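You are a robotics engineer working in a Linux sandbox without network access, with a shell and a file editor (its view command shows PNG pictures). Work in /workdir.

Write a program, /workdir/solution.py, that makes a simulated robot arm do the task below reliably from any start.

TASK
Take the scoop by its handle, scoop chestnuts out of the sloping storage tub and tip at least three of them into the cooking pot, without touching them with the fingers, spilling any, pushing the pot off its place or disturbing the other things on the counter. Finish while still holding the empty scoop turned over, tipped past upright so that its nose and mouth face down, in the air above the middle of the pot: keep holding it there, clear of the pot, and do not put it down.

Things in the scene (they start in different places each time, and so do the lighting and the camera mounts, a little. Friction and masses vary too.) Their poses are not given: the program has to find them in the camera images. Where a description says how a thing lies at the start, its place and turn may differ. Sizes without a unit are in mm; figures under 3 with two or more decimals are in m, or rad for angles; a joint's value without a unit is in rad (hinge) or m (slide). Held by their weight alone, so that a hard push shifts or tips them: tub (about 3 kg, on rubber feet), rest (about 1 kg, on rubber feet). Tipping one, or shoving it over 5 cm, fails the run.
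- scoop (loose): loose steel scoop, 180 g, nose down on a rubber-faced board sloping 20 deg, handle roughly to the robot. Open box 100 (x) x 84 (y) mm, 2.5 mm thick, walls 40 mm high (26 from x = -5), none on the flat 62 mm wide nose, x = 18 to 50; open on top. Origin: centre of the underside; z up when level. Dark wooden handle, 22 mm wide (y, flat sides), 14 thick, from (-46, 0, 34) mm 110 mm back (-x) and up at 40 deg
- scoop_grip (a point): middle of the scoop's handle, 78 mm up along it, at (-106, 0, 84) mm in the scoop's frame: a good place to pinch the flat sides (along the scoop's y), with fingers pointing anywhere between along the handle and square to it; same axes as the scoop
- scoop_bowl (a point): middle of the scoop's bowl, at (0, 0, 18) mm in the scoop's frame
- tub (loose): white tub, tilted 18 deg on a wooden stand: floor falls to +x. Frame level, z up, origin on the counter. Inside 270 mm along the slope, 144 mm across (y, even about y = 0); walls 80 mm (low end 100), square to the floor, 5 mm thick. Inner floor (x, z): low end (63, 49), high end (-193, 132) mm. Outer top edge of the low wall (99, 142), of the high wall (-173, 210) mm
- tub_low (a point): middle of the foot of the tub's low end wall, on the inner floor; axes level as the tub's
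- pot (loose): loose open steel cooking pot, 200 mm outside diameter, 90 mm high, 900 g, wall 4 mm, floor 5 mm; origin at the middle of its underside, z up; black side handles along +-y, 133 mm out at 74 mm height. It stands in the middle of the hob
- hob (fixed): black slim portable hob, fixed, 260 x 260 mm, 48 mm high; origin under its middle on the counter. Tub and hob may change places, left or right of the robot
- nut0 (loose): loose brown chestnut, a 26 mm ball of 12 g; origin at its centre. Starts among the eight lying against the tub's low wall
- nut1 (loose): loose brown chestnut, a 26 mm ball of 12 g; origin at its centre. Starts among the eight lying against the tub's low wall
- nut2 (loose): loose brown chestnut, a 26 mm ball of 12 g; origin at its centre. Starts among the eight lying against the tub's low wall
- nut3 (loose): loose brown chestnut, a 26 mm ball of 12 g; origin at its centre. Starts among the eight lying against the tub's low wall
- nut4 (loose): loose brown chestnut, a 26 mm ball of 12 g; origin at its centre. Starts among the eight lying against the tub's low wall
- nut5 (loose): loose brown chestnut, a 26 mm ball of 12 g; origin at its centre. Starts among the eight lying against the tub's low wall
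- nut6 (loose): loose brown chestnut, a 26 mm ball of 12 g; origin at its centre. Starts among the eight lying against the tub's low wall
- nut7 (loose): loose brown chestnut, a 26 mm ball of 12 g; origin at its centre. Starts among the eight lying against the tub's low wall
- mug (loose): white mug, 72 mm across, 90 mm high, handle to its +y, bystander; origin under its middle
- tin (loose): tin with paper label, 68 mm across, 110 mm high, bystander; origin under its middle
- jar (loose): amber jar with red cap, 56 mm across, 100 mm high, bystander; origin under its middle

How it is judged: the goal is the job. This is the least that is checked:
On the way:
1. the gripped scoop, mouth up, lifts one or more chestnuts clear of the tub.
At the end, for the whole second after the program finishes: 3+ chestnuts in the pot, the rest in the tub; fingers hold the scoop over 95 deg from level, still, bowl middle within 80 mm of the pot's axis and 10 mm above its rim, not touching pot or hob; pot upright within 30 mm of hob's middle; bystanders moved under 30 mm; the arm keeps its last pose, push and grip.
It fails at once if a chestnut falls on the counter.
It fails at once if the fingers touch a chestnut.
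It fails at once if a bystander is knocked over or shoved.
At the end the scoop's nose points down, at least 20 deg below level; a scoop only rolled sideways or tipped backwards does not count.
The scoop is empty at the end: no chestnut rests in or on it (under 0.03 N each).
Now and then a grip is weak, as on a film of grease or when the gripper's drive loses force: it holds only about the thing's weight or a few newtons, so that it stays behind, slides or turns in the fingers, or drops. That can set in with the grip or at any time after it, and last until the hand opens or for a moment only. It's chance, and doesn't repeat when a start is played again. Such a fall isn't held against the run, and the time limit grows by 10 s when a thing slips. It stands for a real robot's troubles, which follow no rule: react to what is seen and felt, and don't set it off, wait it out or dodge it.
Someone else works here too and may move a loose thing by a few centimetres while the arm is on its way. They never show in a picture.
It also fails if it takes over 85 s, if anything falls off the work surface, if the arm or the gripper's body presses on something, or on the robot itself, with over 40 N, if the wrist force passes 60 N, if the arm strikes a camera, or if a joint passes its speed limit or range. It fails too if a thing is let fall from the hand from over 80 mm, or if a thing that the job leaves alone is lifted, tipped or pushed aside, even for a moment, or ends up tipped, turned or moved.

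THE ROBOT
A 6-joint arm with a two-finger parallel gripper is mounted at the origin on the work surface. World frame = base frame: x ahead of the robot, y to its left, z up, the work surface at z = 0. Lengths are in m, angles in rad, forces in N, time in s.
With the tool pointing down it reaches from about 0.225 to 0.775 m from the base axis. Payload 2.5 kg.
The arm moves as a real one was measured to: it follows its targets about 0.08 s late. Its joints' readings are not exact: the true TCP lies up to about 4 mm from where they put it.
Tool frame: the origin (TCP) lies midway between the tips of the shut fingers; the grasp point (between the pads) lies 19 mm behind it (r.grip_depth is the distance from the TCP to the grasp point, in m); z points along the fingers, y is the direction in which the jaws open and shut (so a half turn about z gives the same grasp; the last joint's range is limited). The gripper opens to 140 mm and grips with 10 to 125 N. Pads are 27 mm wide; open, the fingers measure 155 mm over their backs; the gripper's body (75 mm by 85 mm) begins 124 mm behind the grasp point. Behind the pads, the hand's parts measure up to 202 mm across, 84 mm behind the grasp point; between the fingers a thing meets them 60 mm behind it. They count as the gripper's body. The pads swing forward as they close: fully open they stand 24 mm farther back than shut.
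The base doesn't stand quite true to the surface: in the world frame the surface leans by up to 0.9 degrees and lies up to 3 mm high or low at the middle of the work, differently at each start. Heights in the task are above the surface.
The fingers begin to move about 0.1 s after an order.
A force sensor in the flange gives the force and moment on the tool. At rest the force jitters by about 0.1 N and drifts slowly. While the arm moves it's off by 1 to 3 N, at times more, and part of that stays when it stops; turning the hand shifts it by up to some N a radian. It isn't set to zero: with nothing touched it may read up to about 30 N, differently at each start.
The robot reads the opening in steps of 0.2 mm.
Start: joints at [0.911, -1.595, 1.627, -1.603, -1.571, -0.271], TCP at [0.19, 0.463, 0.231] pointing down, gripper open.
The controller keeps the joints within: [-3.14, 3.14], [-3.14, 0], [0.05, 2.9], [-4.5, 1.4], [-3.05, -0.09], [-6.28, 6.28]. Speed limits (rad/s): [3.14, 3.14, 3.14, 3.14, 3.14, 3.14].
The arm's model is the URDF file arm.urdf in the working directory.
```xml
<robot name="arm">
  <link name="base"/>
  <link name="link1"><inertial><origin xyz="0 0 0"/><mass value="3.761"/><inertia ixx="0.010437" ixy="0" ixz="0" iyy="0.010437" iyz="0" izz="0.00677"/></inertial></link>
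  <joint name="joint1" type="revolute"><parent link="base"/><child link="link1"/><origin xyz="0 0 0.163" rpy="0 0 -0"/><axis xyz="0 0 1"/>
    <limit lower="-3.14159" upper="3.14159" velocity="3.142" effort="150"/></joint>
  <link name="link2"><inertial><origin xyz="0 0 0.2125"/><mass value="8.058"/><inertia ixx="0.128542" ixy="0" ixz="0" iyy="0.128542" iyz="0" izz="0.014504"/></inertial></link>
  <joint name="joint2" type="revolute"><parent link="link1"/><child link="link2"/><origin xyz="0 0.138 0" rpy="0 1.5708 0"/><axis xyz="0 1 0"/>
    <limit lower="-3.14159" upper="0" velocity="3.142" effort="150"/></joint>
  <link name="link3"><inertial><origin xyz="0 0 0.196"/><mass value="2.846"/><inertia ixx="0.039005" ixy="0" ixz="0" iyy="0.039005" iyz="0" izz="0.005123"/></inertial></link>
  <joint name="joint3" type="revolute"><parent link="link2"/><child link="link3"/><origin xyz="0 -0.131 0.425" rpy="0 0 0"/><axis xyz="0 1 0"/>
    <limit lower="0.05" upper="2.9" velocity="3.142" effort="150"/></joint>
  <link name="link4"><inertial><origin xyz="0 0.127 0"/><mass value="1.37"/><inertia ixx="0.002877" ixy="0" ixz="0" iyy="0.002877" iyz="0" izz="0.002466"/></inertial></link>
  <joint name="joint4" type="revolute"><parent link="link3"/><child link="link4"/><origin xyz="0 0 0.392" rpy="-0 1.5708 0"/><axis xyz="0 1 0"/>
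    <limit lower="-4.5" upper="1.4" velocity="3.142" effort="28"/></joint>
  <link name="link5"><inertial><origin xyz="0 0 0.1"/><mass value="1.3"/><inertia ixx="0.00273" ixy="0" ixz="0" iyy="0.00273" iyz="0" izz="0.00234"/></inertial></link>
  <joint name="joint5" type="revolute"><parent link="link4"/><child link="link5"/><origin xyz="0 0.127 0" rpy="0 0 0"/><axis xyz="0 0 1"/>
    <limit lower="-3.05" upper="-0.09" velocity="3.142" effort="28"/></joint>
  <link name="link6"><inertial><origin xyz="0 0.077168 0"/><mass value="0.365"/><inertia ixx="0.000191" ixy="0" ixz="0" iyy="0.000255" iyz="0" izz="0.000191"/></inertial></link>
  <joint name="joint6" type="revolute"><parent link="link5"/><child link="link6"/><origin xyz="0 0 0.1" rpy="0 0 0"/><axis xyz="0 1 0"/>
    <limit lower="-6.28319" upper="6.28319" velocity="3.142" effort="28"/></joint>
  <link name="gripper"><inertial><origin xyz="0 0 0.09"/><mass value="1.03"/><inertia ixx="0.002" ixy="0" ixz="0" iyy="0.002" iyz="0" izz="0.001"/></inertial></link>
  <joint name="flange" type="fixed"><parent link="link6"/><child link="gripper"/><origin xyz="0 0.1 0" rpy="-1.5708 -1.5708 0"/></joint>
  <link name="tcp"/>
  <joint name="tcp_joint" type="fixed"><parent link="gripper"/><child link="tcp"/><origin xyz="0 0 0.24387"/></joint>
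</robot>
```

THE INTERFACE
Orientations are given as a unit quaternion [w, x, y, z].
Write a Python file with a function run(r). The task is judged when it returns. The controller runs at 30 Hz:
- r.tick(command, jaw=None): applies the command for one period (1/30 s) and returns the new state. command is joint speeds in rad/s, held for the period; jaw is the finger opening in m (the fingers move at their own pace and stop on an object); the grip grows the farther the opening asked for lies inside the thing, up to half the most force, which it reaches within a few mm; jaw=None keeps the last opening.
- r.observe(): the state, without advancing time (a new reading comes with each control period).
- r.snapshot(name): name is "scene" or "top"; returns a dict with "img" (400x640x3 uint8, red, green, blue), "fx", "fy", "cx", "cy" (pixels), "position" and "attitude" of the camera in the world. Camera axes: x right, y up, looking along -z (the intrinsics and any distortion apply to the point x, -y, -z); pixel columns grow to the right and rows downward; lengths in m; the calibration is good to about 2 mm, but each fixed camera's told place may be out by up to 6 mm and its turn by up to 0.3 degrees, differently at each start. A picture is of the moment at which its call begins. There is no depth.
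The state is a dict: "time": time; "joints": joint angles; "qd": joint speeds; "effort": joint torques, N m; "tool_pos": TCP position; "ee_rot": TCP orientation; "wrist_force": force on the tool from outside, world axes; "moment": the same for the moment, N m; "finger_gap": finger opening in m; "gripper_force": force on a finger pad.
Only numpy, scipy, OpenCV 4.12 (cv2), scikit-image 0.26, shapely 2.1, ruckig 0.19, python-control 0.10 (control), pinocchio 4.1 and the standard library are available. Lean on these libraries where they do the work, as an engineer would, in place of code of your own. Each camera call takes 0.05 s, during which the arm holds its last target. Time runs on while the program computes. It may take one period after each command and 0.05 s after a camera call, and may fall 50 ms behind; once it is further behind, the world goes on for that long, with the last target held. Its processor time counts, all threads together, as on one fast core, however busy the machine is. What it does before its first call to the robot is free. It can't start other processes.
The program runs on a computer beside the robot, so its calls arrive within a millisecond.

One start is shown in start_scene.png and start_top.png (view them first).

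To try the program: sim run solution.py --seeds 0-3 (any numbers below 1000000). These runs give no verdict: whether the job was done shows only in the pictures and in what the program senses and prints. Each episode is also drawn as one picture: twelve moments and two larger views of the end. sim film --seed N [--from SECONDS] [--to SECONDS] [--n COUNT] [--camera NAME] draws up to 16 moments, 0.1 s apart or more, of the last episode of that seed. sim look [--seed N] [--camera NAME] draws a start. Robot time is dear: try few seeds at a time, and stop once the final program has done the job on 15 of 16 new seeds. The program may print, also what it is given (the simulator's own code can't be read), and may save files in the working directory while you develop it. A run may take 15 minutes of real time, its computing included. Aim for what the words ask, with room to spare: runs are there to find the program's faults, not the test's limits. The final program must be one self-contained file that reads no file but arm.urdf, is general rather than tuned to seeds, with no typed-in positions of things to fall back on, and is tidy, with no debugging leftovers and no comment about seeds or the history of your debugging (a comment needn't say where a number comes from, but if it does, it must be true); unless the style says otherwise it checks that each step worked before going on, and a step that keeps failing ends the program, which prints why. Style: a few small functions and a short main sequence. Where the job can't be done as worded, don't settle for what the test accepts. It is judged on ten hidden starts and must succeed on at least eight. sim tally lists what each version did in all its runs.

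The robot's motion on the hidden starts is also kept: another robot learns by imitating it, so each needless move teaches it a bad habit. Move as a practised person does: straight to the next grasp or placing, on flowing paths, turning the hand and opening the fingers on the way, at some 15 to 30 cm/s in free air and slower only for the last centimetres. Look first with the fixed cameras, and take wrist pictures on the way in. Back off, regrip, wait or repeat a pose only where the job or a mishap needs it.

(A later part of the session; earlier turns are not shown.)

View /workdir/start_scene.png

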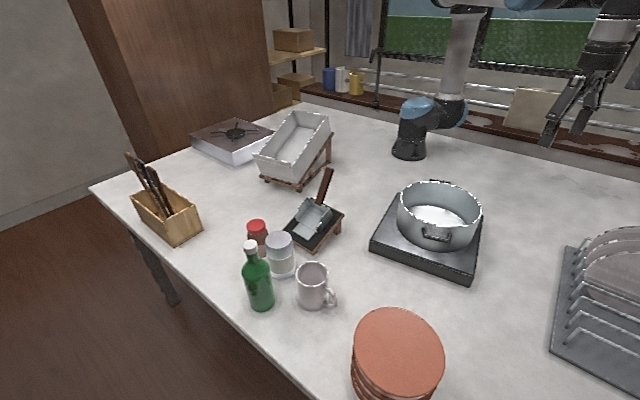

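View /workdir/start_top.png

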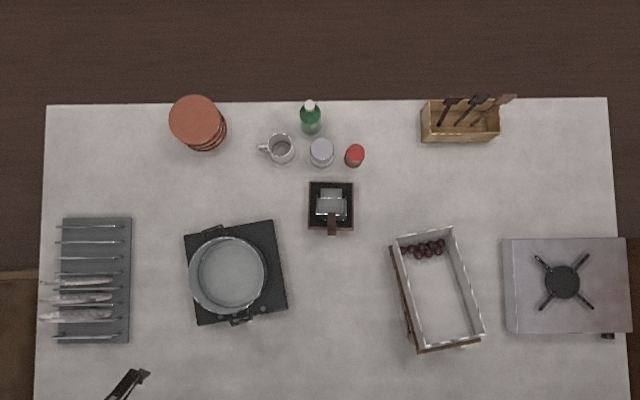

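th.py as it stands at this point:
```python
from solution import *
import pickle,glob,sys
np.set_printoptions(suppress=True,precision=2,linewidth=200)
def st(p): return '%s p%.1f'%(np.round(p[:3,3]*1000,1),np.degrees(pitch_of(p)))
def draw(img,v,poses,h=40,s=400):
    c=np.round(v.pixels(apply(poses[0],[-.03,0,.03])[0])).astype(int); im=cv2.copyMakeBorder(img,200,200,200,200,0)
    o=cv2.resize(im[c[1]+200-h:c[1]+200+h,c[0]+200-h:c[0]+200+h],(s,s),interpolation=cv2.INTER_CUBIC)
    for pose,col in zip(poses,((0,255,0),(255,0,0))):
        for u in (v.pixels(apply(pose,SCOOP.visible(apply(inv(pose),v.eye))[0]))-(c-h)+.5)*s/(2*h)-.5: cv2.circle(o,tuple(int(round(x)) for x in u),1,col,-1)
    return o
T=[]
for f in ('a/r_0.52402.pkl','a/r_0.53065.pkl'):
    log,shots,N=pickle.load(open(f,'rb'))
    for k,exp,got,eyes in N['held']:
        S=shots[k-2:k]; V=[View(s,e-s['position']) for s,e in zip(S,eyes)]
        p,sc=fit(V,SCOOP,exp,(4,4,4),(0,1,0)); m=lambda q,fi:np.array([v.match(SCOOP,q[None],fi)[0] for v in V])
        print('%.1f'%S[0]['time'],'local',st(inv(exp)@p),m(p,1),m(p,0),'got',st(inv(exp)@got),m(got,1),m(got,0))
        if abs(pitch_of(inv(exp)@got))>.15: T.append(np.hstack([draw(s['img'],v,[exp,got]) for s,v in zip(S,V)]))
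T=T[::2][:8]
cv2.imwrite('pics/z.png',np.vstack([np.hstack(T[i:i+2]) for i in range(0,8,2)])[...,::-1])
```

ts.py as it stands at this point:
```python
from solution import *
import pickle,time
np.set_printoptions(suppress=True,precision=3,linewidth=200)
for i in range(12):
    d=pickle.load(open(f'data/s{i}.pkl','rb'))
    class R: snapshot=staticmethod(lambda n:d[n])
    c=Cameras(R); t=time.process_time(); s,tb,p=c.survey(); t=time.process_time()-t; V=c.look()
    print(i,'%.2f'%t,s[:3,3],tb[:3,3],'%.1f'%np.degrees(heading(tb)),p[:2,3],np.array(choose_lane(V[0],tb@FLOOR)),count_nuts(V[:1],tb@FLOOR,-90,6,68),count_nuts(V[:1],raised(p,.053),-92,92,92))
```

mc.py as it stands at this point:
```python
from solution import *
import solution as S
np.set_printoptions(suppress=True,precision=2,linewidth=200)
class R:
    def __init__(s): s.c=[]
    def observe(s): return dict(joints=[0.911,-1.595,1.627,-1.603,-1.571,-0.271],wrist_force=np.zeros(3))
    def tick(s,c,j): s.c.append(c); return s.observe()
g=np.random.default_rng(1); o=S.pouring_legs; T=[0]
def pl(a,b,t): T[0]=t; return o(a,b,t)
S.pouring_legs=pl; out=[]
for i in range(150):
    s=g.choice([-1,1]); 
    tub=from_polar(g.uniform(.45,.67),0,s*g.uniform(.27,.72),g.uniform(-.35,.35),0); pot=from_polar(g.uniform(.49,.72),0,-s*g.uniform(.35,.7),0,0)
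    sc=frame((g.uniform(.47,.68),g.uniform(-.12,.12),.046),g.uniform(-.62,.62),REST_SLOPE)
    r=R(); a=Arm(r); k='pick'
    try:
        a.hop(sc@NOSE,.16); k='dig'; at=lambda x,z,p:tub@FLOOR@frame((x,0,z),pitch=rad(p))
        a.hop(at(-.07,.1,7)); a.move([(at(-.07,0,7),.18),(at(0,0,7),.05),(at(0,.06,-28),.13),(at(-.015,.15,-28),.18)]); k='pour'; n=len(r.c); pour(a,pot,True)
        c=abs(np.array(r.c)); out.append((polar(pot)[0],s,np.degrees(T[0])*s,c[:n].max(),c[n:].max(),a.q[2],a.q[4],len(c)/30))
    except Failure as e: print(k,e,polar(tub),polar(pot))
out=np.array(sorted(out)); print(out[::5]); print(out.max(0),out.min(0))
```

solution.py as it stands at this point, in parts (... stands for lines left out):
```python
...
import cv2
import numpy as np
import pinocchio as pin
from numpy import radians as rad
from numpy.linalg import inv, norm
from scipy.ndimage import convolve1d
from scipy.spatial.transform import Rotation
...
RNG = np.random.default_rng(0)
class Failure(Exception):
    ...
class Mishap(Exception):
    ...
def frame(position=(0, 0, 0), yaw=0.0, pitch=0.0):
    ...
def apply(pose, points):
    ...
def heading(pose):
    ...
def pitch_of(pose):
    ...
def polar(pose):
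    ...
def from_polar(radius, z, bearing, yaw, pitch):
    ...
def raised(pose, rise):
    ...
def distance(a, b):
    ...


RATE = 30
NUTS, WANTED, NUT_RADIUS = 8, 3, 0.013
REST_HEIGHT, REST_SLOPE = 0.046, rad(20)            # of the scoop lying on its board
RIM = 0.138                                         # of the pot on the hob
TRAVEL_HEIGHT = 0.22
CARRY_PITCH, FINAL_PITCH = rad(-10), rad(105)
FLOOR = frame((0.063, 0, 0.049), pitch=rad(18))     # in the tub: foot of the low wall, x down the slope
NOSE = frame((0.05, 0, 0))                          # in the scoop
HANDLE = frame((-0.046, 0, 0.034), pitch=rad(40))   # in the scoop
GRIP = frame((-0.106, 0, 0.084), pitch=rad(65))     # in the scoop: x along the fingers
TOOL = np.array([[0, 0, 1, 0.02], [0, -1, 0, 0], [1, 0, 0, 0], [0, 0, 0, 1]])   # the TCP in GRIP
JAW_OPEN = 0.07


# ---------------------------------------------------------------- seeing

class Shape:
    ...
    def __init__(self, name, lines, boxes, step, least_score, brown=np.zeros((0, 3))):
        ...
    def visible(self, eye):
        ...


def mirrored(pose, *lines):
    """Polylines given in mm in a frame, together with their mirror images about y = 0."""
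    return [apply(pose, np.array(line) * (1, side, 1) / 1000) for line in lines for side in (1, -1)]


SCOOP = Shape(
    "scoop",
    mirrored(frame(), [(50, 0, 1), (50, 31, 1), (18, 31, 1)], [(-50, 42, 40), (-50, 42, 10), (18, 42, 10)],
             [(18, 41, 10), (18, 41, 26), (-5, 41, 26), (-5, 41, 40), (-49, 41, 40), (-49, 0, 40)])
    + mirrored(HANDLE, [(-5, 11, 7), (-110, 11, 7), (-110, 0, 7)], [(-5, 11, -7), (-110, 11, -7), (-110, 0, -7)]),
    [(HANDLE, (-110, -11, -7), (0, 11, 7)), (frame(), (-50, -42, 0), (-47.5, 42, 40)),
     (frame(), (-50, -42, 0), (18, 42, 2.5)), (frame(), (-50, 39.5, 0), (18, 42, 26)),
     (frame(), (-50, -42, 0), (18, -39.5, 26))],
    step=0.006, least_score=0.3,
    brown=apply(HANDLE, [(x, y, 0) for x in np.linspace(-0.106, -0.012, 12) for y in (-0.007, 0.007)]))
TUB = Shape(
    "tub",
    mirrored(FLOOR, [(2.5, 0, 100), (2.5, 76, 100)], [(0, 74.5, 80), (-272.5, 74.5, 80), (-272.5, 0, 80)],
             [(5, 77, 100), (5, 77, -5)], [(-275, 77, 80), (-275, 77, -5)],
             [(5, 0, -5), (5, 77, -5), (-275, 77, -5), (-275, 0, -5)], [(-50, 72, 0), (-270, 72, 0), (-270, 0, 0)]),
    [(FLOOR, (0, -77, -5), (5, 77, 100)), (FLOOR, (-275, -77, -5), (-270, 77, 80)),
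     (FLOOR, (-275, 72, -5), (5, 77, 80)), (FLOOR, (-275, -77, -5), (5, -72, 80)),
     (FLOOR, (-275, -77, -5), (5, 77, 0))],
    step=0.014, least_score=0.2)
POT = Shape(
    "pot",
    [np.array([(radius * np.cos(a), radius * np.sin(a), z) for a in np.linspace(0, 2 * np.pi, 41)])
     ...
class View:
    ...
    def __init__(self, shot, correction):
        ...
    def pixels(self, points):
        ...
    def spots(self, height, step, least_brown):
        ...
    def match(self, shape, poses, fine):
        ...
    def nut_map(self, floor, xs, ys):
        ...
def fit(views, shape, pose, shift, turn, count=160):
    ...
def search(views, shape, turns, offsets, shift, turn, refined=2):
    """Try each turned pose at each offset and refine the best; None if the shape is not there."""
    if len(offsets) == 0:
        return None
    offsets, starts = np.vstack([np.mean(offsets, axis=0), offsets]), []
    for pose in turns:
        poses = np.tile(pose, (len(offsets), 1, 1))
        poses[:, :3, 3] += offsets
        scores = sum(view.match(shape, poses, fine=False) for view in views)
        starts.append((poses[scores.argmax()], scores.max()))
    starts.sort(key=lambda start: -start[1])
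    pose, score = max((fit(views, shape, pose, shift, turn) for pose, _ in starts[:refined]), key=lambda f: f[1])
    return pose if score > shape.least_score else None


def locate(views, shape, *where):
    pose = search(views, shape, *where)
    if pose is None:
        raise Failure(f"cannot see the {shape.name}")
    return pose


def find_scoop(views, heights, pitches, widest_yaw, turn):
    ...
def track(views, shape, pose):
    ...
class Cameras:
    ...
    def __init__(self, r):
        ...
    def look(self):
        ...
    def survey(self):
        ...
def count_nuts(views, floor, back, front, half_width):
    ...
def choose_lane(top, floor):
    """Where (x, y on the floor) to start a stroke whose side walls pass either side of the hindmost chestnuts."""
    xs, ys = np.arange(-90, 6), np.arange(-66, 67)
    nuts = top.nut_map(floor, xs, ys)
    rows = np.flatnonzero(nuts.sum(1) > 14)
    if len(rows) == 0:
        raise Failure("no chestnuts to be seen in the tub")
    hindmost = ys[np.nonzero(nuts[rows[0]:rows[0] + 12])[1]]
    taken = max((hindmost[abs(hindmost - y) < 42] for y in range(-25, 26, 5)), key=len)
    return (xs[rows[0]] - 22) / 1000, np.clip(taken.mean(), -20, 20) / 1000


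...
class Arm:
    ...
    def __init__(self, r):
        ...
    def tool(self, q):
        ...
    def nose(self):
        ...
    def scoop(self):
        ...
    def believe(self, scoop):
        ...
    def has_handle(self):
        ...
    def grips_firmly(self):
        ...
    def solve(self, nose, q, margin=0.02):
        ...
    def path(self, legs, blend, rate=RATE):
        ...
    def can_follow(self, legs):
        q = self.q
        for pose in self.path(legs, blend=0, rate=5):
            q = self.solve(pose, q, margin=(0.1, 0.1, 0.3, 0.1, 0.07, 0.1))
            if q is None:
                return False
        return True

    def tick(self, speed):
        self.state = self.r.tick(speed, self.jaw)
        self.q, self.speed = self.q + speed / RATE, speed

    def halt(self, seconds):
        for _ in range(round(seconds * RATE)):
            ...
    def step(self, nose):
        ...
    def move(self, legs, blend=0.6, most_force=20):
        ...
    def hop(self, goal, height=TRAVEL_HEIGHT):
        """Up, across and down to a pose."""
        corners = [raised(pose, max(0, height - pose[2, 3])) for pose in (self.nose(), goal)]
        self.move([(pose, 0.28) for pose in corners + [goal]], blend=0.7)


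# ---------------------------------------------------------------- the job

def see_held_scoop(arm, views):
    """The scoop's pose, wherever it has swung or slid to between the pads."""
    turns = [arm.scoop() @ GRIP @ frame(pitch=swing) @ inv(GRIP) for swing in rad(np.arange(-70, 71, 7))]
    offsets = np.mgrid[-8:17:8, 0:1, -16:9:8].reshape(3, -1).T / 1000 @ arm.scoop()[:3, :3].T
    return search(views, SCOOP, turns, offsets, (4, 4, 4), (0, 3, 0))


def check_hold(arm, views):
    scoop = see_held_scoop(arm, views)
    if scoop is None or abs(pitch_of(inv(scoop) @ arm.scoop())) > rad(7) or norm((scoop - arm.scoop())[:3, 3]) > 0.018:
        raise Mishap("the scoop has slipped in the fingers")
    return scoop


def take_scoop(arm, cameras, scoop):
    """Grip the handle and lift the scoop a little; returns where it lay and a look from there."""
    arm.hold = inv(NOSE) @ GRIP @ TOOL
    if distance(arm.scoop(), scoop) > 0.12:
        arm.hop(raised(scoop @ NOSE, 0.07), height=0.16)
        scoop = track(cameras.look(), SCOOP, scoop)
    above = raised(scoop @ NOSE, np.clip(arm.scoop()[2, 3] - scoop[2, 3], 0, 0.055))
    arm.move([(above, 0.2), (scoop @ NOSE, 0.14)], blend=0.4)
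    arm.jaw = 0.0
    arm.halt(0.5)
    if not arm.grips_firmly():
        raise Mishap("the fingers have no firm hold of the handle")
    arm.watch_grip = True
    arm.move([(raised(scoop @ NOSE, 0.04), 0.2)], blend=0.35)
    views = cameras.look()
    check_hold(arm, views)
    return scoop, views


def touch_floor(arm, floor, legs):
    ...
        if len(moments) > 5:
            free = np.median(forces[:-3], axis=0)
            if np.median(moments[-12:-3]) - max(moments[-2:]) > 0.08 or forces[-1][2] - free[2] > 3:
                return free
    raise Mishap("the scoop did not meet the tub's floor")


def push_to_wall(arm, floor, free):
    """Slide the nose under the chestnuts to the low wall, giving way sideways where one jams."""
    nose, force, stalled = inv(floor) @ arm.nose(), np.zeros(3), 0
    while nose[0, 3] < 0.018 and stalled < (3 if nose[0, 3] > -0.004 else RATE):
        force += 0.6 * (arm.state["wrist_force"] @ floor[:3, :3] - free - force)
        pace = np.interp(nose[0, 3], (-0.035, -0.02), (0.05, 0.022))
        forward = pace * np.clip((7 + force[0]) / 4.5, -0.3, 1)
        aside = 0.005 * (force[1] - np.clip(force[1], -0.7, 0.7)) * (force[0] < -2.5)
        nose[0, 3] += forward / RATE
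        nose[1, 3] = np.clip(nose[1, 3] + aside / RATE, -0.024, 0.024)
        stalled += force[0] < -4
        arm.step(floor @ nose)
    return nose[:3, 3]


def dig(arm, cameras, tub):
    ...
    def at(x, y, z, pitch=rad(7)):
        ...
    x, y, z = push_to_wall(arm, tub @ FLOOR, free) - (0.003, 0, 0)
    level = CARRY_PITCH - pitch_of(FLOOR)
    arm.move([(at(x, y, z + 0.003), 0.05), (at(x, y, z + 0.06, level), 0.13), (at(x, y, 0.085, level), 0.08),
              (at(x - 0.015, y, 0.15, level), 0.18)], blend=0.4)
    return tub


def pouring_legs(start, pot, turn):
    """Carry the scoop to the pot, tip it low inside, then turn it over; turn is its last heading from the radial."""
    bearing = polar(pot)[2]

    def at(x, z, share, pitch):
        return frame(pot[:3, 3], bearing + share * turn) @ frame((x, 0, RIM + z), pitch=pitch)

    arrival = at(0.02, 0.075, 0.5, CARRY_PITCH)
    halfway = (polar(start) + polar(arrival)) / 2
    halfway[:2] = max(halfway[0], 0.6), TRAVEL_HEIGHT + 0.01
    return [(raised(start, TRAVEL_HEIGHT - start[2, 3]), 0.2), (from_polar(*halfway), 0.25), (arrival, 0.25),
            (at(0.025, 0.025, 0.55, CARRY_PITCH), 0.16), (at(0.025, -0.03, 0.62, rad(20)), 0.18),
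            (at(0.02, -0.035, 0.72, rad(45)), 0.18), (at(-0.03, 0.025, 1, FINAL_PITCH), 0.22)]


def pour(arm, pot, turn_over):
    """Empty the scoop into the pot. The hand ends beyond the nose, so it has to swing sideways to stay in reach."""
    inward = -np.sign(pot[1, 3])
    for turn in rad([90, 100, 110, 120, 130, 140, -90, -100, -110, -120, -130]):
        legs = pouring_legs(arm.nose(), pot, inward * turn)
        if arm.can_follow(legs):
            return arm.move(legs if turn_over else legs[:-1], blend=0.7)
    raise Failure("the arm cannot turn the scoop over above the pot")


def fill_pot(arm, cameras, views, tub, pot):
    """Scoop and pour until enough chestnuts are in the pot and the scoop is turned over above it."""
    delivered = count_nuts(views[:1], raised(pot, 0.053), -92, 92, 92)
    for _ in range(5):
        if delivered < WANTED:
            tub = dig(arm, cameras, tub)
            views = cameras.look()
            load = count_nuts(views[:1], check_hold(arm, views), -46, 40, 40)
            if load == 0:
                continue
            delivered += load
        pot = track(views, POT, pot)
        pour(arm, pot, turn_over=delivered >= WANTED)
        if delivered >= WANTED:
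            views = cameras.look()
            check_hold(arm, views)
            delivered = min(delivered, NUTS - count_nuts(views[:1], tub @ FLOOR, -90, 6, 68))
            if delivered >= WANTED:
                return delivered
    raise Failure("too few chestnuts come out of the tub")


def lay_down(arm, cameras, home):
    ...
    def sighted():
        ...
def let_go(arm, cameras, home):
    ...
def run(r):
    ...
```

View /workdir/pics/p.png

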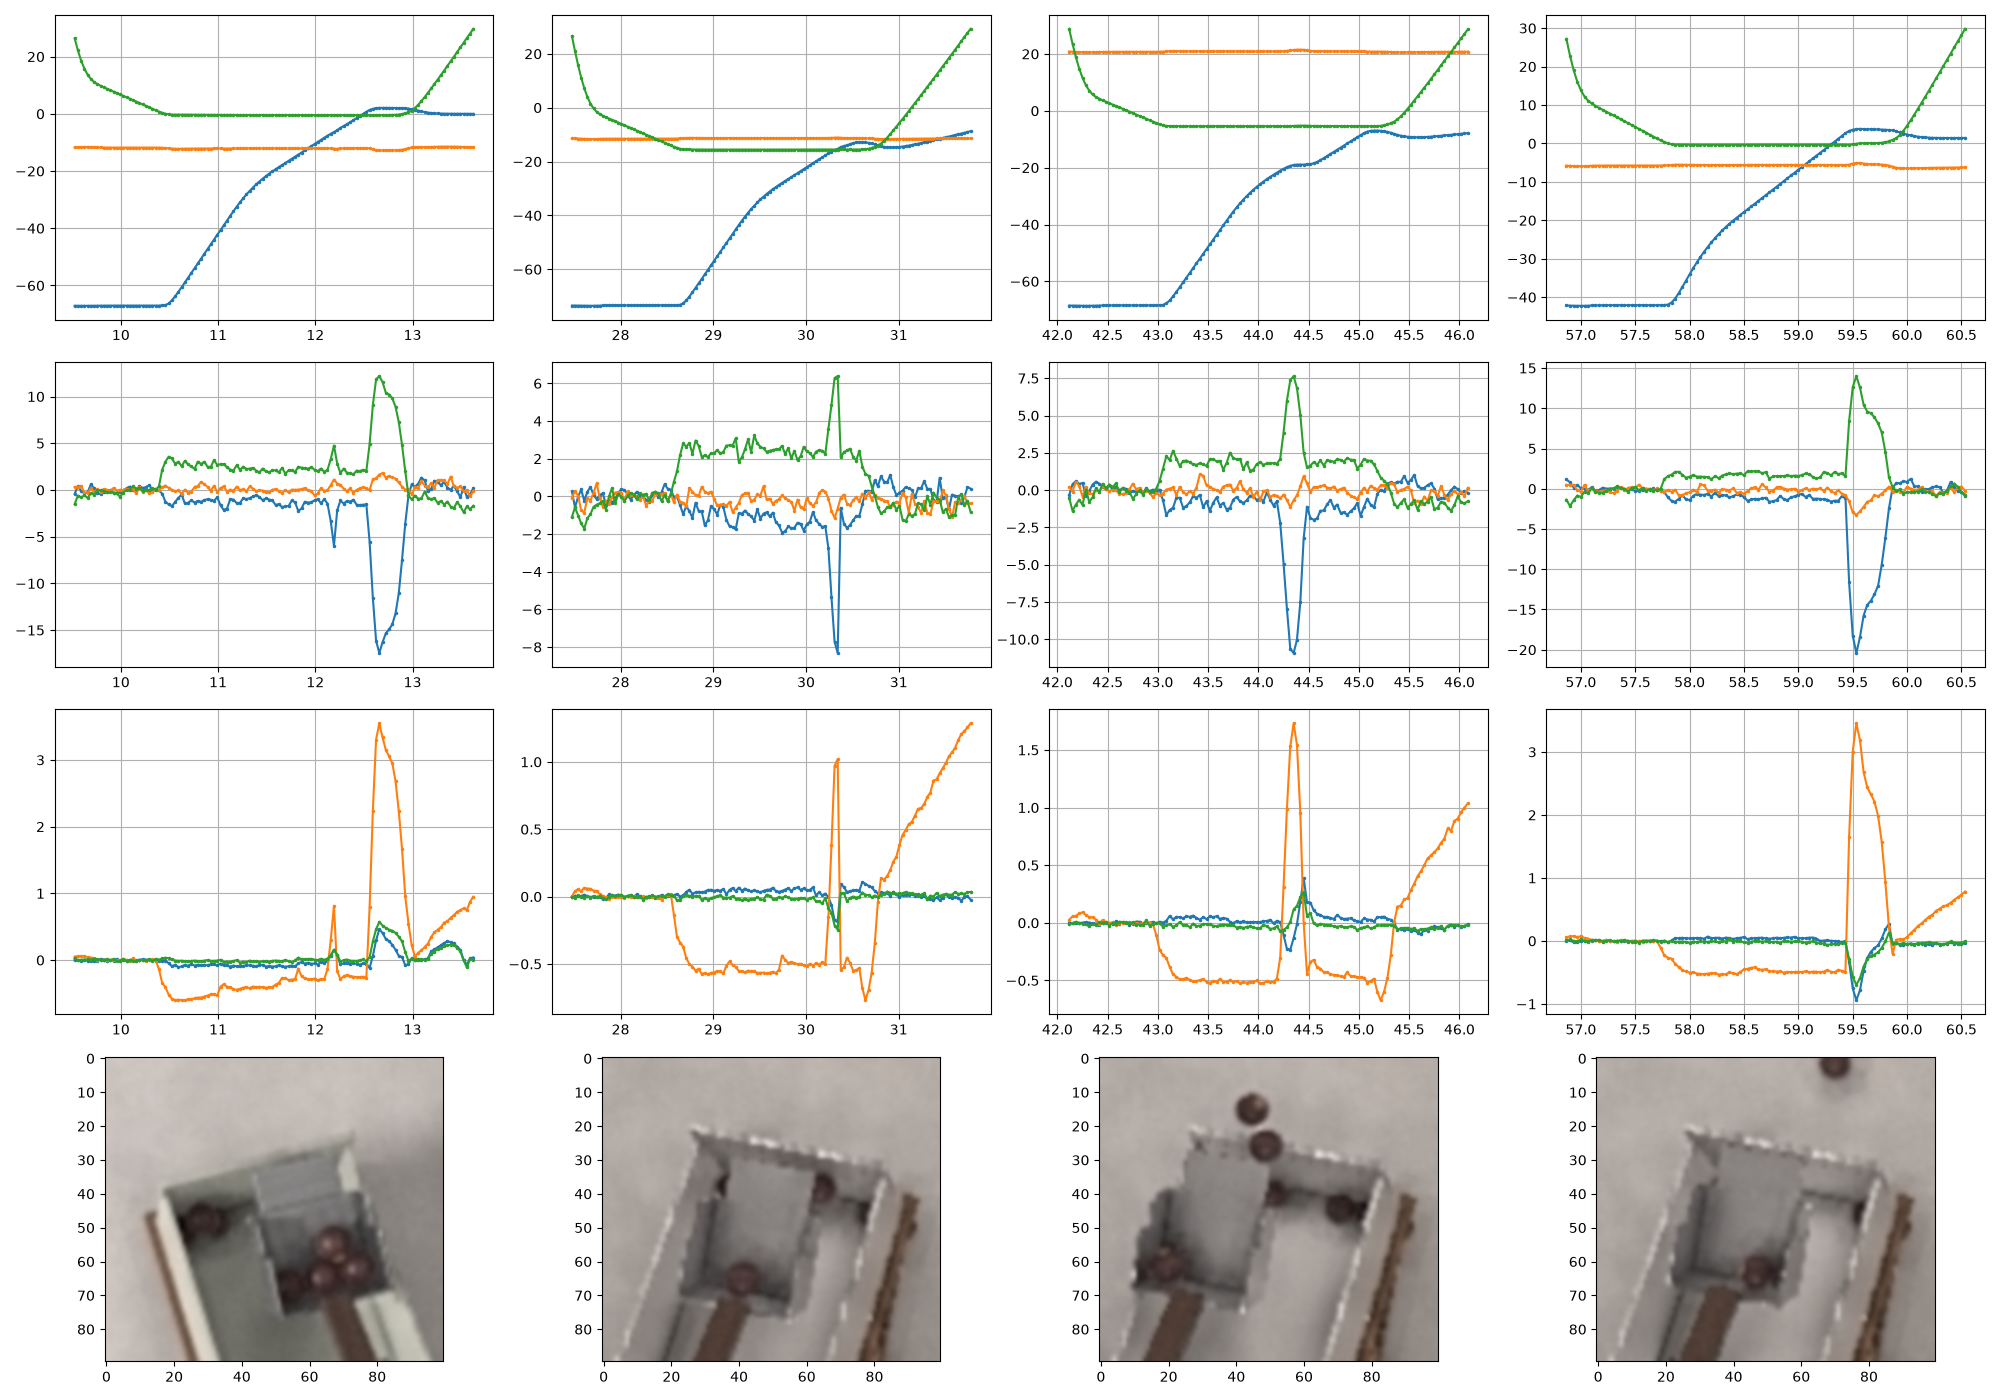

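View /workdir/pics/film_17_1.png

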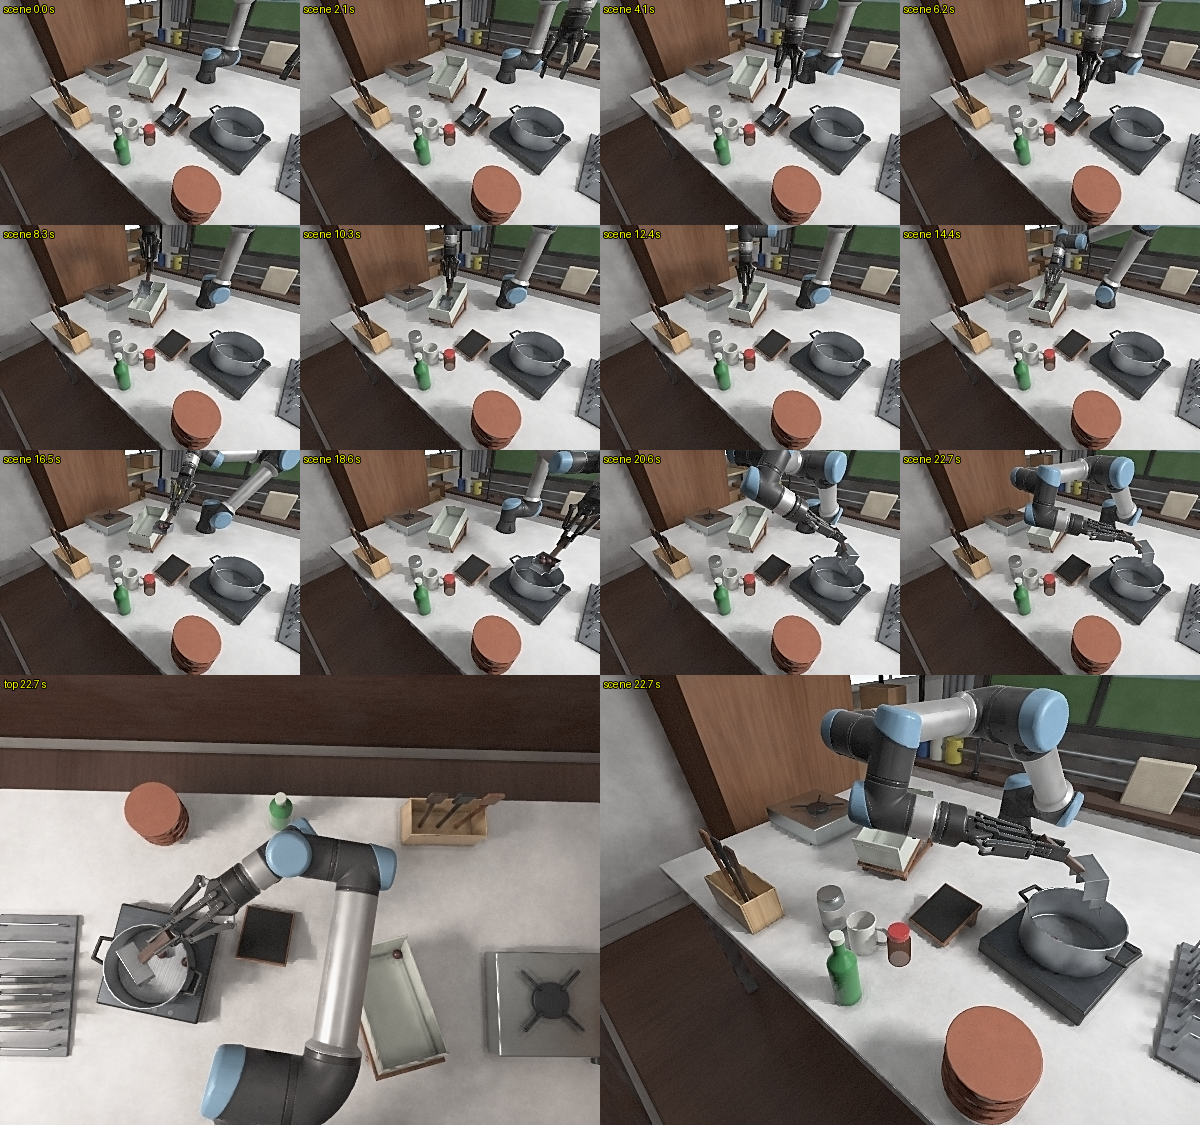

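```bash
cd /workdir; python - <<'E'
s=open('solution.py').read()
def rep(a,b):
    global s
    assert s.count(a)==1,a
    s=s.replace(a,b)
def span(a,b,new):
    global s
    i=s.index(a); j=s.index(b,i); s=s[:i]+new+s[j:]
span('SCOOP = Shape(','TUB = Shape','''def scoop_shape(origin, handle):
    """The scoop in a frame at origin, with so many mm of its handle showing."""
    bowl = frame(np.negative(origin))
    stick = bowl @ HANDLE
    return Shape(
        "scoop",
        mirrored(bowl, [(50, 0, 1), (50, 31, 1), (18, 31, 1)], [(-50, 42, 40), (-50, 42, 10), (18, 42, 10)],
                 [(18, 0, 2), (18, 31, 2), (18, 41, 10), (18, 41, 26), (-5, 41, 26), (-5, 41, 40),
                  (-49, 41, 40), (-49, 0, 40)])
        + mirrored(stick, *[[(-5, 11, z), (-handle, 11, z)] + [(-handle, 0, z)] * (handle == 110) for z in (7, -7)]),
        [(stick, (-110, -11, -7), (0, 11, 7)), (bowl, (-50, -42, 0), (-47.5, 42, 40)),
         (bowl, (-50, -42, 0), (18, 42, 2)), (bowl, (-50, 39.5, 0), (18, 42, 26)),
         (bowl, (-50, -42, 0), (18, -39.5, 26))],
        step=0.006, least_score=0.3,
        brown=apply(stick, [(-x / 1000, y, 0) for x in range(12, handle - 3, 8) for y in (-0.007, 0.007)]))


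SCOOP = scoop_shape((0, 0, 0), handle=110)
HELD_SCOOP = scoop_shape(GRIP[:3, 3], handle=45)
''')
span('def see_held_scoop','def take_scoop','''def see_held_scoop(arm, views):
    """The scoop's pose between the pads: where it should be, unless a swung or slid pose fits clearly better."""
    pads = arm.scoop() @ frame(GRIP[:3, 3])
    pose, score = fit(views, HELD_SCOOP, pads, (3, 3, 3), (0, 0, 0))
    turns = [pads @ frame(pitch=swing) @ frame(slide * HANDLE[:3, 0])
             for swing in rad(np.arange(-70, 71, 5)) for slide in (0, 0.015)]
    other, other_score = search(views, HELD_SCOOP, turns, np.zeros((1, 3)), (3, 2, 3), (0, 1, 0))
    if other_score > score + 0.07:
        pose, score = other, other_score
    return pose @ frame(-GRIP[:3, 3]) if score > HELD_SCOOP.least_score else None


def check_hold(arm, views):
    scoop = see_held_scoop(arm, views)
    if scoop is None or distance(scoop, arm.scoop()) > 0.025:
        raise Mishap("the scoop has slipped in the fingers")
    return scoop


''')
span('    """Try each turned','    offsets, starts','''    """Try each turned pose at each offset and refine the best; returns the pose and its score."""
    if len(offsets) == 0:
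        return None, 0.0
''')
rep('''    pose, score = max((fit(views, shape, pose, shift, turn) for pose, _ in starts[:refined]), key=lambda f: f[1])
    return pose if score > shape.least_score else None
''','''    return max((fit(views, shape, pose, shift, turn) for pose, _ in starts[:refined]), key=lambda found: found[1])
''')
rep('''    pose = search(views, shape, *where)
    if pose is None:''','''    pose, score = search(views, shape, *where)
    if score < shape.least_score:''')
rep('''"""Where (x, y on the floor) to start a stroke whose side walls pass either side of the hindmost chestnuts."""
    xs, ys = np.arange(-90, 6), np.arange(-66, 67)''','''"""First x, last x and y on the floor of a stroke whose side walls pass either side of the hindmost chestnuts."""
    xs, ys = np.arange(-75, 11), np.arange(-66, 67)''')
rep("return (xs[rows[0]] - 22) / 1000, np.clip(taken.mean(), -20, 20) / 1000","return np.array([xs[rows[0]] - 22, max(xs[rows[-1]], -5), np.clip(taken.mean(), -20, 20)]) / 1000")
span('def push_to_wall','def pouring_legs','''def push_to_wall(arm, floor, free, wall):
    """Slide the nose under the chestnuts until the low wall stops it, giving way sideways where one jams."""
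    nose, force, stalled = inv(floor) @ arm.nose(), np.zeros(3), 0
    for _ in range(6 * RATE):
        to_go = wall - nose[0, 3]
        if to_go < -0.015 or stalled > (5 if to_go < 0.007 else RATE):
            break
        force += 0.6 * (arm.state["wrist_force"] @ floor[:3, :3] - free - force)
        pace = np.interp(to_go, (0.003, 0.01, 0.02, 0.035), (0.012, 0.025, 0.025, 0.055))
        aside = 0.004 * (force[1] - np.clip(force[1], -0.8, 0.8)) * (force[0] < -3 and to_go > 0.007)
        nose[0, 3] += pace * np.clip((12 + force[0]) / 8, -0.3, 1) / RATE
        nose[1, 3] = np.clip(nose[1, 3] + aside / RATE, -0.024, 0.024)
        stalled = stalled + 1 if force[0] < -5 else 0
        arm.step(floor @ nose)


def lifting_legs(floor, nose, tilt):
    """Run the nose up the wall while tilting it up, then draw back, so that a chestnut on its edge falls inside."""
    x, y, z = (inv(floor) @ nose)[:3, 3]
    pitch = tilt - pitch_of(floor)
    rise = z + 0.01 + 0.1 * np.sin(-pitch)
    return [(floor @ frame((x - 0.003, y, z + 0.003), pitch=DIG_PITCH), 0.05)] + [
        (floor @ frame((x - back, y, height), pitch=pitch), speed) for back, height, speed in
        ((0.003, rise, 0.13), (0.003, rise + 0.008, 0.03), (0.03, rise + 0.025, 0.08), (0.04, 0.15, 0.16))]


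def lift_load(arm, floor, free):
    """Lift the scoop out, as far nose up as the arm can reach, and ease off if it rubs on the wall."""
    choices = [lifting_legs(floor, arm.nose(), tilt) for tilt in rad([-15, -12, -9, -6])]
    relief = 0.0
    for pose in arm.path(arm.first_feasible(choices, "lift the scoop out of the tub"), blend=0.4):
        relief += 0.0003 * (arm.state["wrist_force"] @ floor[:3, 0] - free[0] < -6 and pitch_of(pose) < rad(20))
        arm.step(frame(-min(relief, 0.006) * floor[:3, 0]) @ pose)


def dig(arm, cameras, tub):
    """One stroke through the tub, ending mouth up above it; returns the tub's pose."""
    arm.hop(tub @ FLOOR @ frame((-0.08, 0, 0.105), pitch=DIG_PITCH))
    views = cameras.look()
    tub = track(views, TUB, tub)
    pads = check_hold(arm, views) @ frame(GRIP[:3, 3])
    arm.believe(fit(views[:1], HELD_SCOOP, pads, (1.5, 1.5, 0), (0, 0, 0))[0] @ frame(-GRIP[:3, 3]))
    floor = tub @ FLOOR
    x, wall, y = choose_lane(views[0], floor)
    free = touch_floor(arm, floor, [(floor @ frame((x, y, z), pitch=DIG_PITCH), speed)
                                    for z, speed in ((0.08, 0.18), (0.013, 0.18), (-0.014, 0.015))])
    push_to_wall(arm, floor, free, wall)
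    lift_load(arm, floor, free)
    return tub


''')
rep("CARRY_PITCH, FINAL_PITCH = rad(-10), rad(105)","DIG_PITCH = rad(7)                                  # against the tub's floor\nCARRY_PITCH, FINAL_PITCH = rad(-12), rad(105)")
rep('''    def tick(self''','''    def first_feasible(self, choices, purpose):
        for legs in choices:
            if self.can_follow(legs):
                return legs
        raise Failure(f"the arm cannot reach to {purpose}")

    def tick(self''')
span("    inward = -np","def fill_pot",'''    turns = -np.sign(pot[1, 3]) * rad([90, 95, 100, 110, 120, 130, -90, -100, -110, -120, -130])
    legs = arm.first_feasible((pouring_legs(arm.nose(), pot, turn) for turn in turns), "turn the scoop over")
    arm.move(legs if turn_over else legs[:-1], blend=0.7)


''')
rep("pitch=rad(65))","pitch=rad(68))")
open('solution.py','w').write(s)
s=open('mc.py').read()
rep(",(at(0,.06,-28),.13),(at(-.015,.15,-28),.18)]);","]); lift_load(a,tub@FLOOR,np.zeros(3)); tl=np.degrees(pitch_of(a.nose()));")
rep("len(c)/30)","len(c)/30,tl)"); rep("tub=from_polar(g.uniform(.45,.67),0,s*g.uniform(.27,.72),g.uniform(-.35,.35),0)","tub=frame((g.uniform(.39,.64),s*g.uniform(.16,.4),0),g.uniform(-.33,.33))"); rep("range(150)","range(400)"); rep("print(out[::5])","print(np.unique(out[:,2].round(),return_counts=True),np.unique(out[:,-1].round(),return_counts=True),(out[:,3:5]>2).sum(0))")
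open('mc.py','w').write(s)
E
cat > th.py <<'E'
from solution import *
import solution as So
import pickle,glob,sys,time
np.set_printoptions(suppress=True,precision=2,linewidth=200)
def st(p): return '%s p%.1f'%(np.round(p[:3,3]*1000,1),np.degrees(pitch_of(p)))
L=[]; of=So.fit
def f2(*a): v=of(*a); L.append(v[1]); return v
So.fit=f2
for f in sorted(glob.glob('a/*.pkl')):
    log,shots,N=pickle.load(open(f,'rb')); print(f); pk=0
    for k,exp,got,eyes in N['held']:
        S=shots[k-2:k]
        if S[0]['k']==pk: continue
        pk=S[0]['k']; V=[View(s,e-s['position']) for s,e in zip(S,eyes)]; l=log[min(S[0]['k'],len(log)-1)]
        T=np.eye(4); T[:3,:3]=Rotation.from_quat(l['ee_rot'],scalar_first=True).as_matrix(); T[:3,3]=l['tool_pos']
        exp=T@inv(frame(GRIP[:3,3],pitch=rad(65))@TOOL); print('%5.1f'%S[0]['time'],end=' ')
        for sw in (0,-12,35):
            class A: scoop=staticmethod(lambda:exp@GRIP@frame(pitch=rad(sw))@inv(GRIP))
            t=time.process_time(); p=see_held_scoop(A,V); print('|',None if p is None else st(inv(exp)@p),np.array([L[-3],max(L[-2:])]),end=' ')
        print('%.2f'%(time.process_time()-t))
E
export OMP_NUM_THREADS=1; python th.py; python mc.py; python ts.py
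```

```text
a/r_0.51755.pkl
  5.8 | [0.3 0.2 0. ] p0.0 [0.64 0.64] | [0.6 0.2 0.4] p-0.4 [0.51 0.64] | [0.7 0.2 0.4] p-0.5 [0.42 0.64] 0.07
  8.4 | [ 2.6 -0.3  1.3] p-0.0 [0.58 0.58] | [13.1 -0.8 13.9] p-12.0 [0.53 0.58] | [ 2.3 -0.3  0.7] p0.9 [0.33 0.58] 0.06
 11.2 | [ 0.1 -1.  -0.5] p-0.0 [0.63 0.63] | [ 0.3 -0.8 -0.4] p0.1 [0.52 0.63] | [ 0.3 -1.1 -0.6] p-0.3 [0.38 0.63] 0.07
 15.1 | [-0.2  0.4  1.2] p-0.0 [0.61 0.61] | [0.1 0.3 1.8] p-0.8 [0.45 0.61] | [0.  0.4 1.6] p-0.6 [0.4  0.61] 0.07
 17.8 | [ 2.8 -0.   1.7] p-0.0 [0.58 0.58] | [13.  -0.2 14.5] p-12.0 [0.53 0.58] | [ 2.2 -0.   1.1] p0.9 [0.36 0.58] 0.06
 20.4 | [1.1 0.6 0.7] p-0.0 [0.67 0.67] | [1.3 0.4 0.6] p-0.4 [0.52 0.67] | [1.3 0.5 0.5] p-0.4 [0.35 0.67] 0.07
 24.0 | [5.5 0.6 1.3] p-0.0 [0.65 0.65] | [5.5 0.6 1.2] p0.4 [0.5  0.65] | [5.6 0.5 1.3] p0.3 [0.37 0.65] 0.07
 26.6 | [ 4.2 -0.7  2.5] p-0.0 [0.56 0.56] | [17.5 -0.6 12.8] p-12.0 [0.52 0.56] | [ 4.  -0.7  1.8] p1.1 [0.33 0.56] 0.07
 32.9 | [ 5.8  0.7 -3.9] p-0.0 [0.56 0.57] | [ 4.4  1.1 -4.6] p1.9 [0.46 0.57] | [ 4.3  1.1 -4.6] p2.0 [0.43 0.57] 0.06
 41.2 | [ 0.8  0.  -1.4] p-0.0 [0.56 0.58] | [-1.4 -0.1 -3.1] p4.2 [0.5  0.58] | [-1.4 -0.1 -3.1] p4.1 [0.37 0.59] 0.07
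 47.4 | [ 3.1  0.3 -7.1] p-0.0 [0.55 0.58] | [ -0.5   0.5 -10.5] p4.8 [0.48 0.58] | [ -0.    0.5 -10.4] p4.6 [0.37 0.58] 0.07
 55.9 | [ 3.3 -0.2 -5.1] p-0.0 [0.56 0.57] | [13.8 -0.3  8.6] p-12.0 [0.5  0.57] | [-4.5 -0.3 -5.9] p5.6 [0.27 0.57] 0.07
 62.0 | [ 3.3  0.6 -9.4] p0.0 [0.54 0.59] | [ -0.8   0.7 -11.8] p5.6 [0.45 0.59] | [ -1.    0.8 -11.8] p5.5 [0.44 0.59] 0.07
 68.2 | [-9.8 -1.2 -8.7] p-0.0 [0.4  0.42] | [ -4.5  -1.9 -11.6] p4.6 [0.31 0.42] | [-100.3    6.1  -36.8] p35.0 [0.4  0.42] 0.06
a/r_0.52402.pkl
  5.6 | [ 2.  -2.6  2.6] p-0.0 [0.67 0.67] | [10.4 -2.6  9.4] p-12.0 [0.61 0.67] | [ 1.  -2.6  1.8] p1.6 [0.44 0.67] 0.07
  9.6 | [-1.1 -3.8 -5.5] p-0.0 [0.6  0.65] | [ -7.1  -3.8 -11.5] p6.6 [0.55 0.65] | [ -7.3  -3.8 -11.1] p6.7 [0.5  0.65] 0.07
 14.1 | [ 0.9 -2.4 -0.5] p-0.0 [0.65 0.65] | [-0.2 -2.3 -1.4] p2.2 [0.57 0.65] | [-0.1 -2.2 -1.4] p2.1 [0.43 0.65] 0.07
 16.6 | [ 1.2  0.7 -0.3] p-0.0 [0.58 0.58] | [ 9.7  0.1 10.2] p-12.0 [0.52 0.58] | [ 1.3  0.5 -0.1] p-0.2 [0.27 0.58] 0.06
 19.2 | [-3.3 -2.3 -3.3] p-0.0 [0.61 0.62] | [-1.3 -1.8 -7.1] p-12.0 [0.58 0.62] | [-3.  -2.4 -3.5] p-1.1 [0.44 0.62] 0.06
 23.0 | [ 3.8 -3.1  2.7] p-0.0 [0.63 0.63] | [ 8.4 -3.3  4.2] p-12.0 [0.56 0.63] | [ 2.2 -3.   1.5] p1.4 [0.45 0.63] 0.07
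a/r_0.53065.pkl
  5.9 | [ 1.5 -1.6  2.5] p-0.0 [0.67 0.67] | [ 2.1 -1.6  2.8] p-0.6 [0.59 0.67] | [ 2.  -1.5  2.9] p-0.6 [0.47 0.67] 0.07
 10.0 | [ 1.3 -2.   2.9] p-0.0 [0.68 0.68] | [ 1.  -2.   2.6] p0.6 [0.59 0.68] | [ 1.1 -2.1  2.9] p1.3 [0.45 0.68] 0.06
 12.3 | [-0.1 -1.4 -3.3] p0.0 [0.53 0.53] | [ 0.1 -1.7 -3.1] p-0.8 [0.46 0.53] | [ 0.  -1.7 -3.3] p-0.8 [0.32 0.53] 0.07
 14.8 | [ 1.9 -2.   0.3] p-0.0 [0.6 0.6] | [ 2.  -1.9  0.6] p-0.6 [0.52 0.6 ] | [ 1.9 -2.   0.5] p-0.8 [0.35 0.6 ] 0.07
 19.0 | [ 2.2 -1.4  3.3] p-0.0 [0.56 0.56] | [ 1.8 -1.4  2.8] p0.4 [0.45 0.56] | [ 1.6 -1.4  2.9] p0.5 [0.42 0.56] 0.06
 23.4 | [-3.7 -4.2 -4.1] p-0.0 [0.67 0.68] | [-4.9 -4.2 -4.8] p2.1 [0.58 0.68] | [-5.  -4.1 -4.9] p2.2 [0.47 0.68] 0.06
 25.8 | [ -5.   -2.4 -11.9] p-0.0 [0.55 0.56] | [ 2.8 -2.7 -2.1] p-12.0 [0.49 0.56] | [ -5.1  -2.5 -12.1] p0.1 [0.38 0.56] 0.06
a/r_0.53862.pkl
  5.9 | [0.6 1.5 0.1] p-0.0 [0.64 0.64] | [-0.3  1.6 -0.8] p1.9 [0.51 0.64] | [-0.3  1.6 -0.8] p1.9 [0.33 0.64] 0.06
  8.6 | [ 1.   1.  -2.5] p-0.0 [0.57 0.57] | [ 0.8  1.1 -2.7] p0.3 [0.46 0.57] | [ 1.   0.9 -2.6] p-0.0 [0.34 0.57] 0.07
 15.1 | [-0.6  1.6 -4.7] p-0.0 [0.59 0.59] | [-1.   1.7 -4.9] p0.4 [0.52 0.59] | [-0.8  1.6 -4.9] p0.3 [0.32 0.59] 0.06
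 21.3 | [ 0.1  2.1 -0.7] p-0.0 [0.47 0.49] | [-4.4  2.6 -6.2] p5.5 [0.31 0.49] | [-4.5  2.5 -6.2] p5.4 [0.18 0.49] 0.06
(array([ 90.,  95., 100., 110.]), array([309,  44,  35,  12])) (array([-15., -12.,  -9.]), array([389,  10,   1])) [0 8]
[  0.72   1.   110.     1.88   2.29   1.27  -0.45  20.37  -9.  ] [  0.49  -1.    90.     0.71   0.82   0.44  -2.9   16.6  -15.  ]
0 0.33 [0.522 0.117 0.047] [0.474 0.388 0.   ] -16.0 [ 0.564 -0.224] [-0.064  0.003 -0.014] 8 0
1 0.28 [0.588 0.081 0.047] [ 0.474 -0.206 -0.001] 15.8 [0.507 0.361] [-0.067 -0.001 -0.012] 8 0
2 0.29 [0.562 0.114 0.046] [ 0.473  0.365 -0.001] -10.4 [ 0.564 -0.225] [-0.064  0.004 -0.012] 8 0
3 0.26 [0.522 0.031 0.046] [ 0.495 -0.166 -0.005] 15.5 [0.524 0.32 ] [-0.059  0.008 -0.019] 8 0
4 0.27 [0.486 0.092 0.047] [ 0.478  0.324 -0.001] -14.2 [ 0.539 -0.336] [-0.064  0.003 -0.02 ] 8 0
5 0.26 [0.574 0.078 0.046] [ 0.629 -0.177 -0.004] -7.4 [0.481 0.393] [-0.071 -0.002 -0.012] 9 0
6 0.26 [0.668 0.033 0.047] [0.481 0.295 0.003] -3.8 [ 0.616 -0.313] [-0.066  0.001 -0.018] 8 0
7 0.26 [ 0.603 -0.046  0.046] [ 0.448 -0.341 -0.004] -10.1 [0.569 0.221] [-0.062  0.007 -0.01 ] 8 0
8 0.28 [ 0.557 -0.052  0.046] [ 0.46   0.355 -0.006] 9.2 [ 0.607 -0.367] [-0.066  0.004 -0.014] 9 0
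9 0.27 [ 0.533 -0.076  0.046] [0.459 0.238 0.001] 13.7 [ 0.595 -0.338] [-0.066  0.003 -0.018] 9 0
10 0.23 [ 0.542 -0.04   0.046] [0.504 0.227 0.001] -12.3 [ 0.551 -0.295] [-0.064  0.    -0.016] 7 0
11 0.26 [ 0.625 -0.093  0.046] [ 0.402  0.231 -0.001] -16.0 [ 0.43  -0.281] [-0.062  0.004 -0.008] 8 0
```

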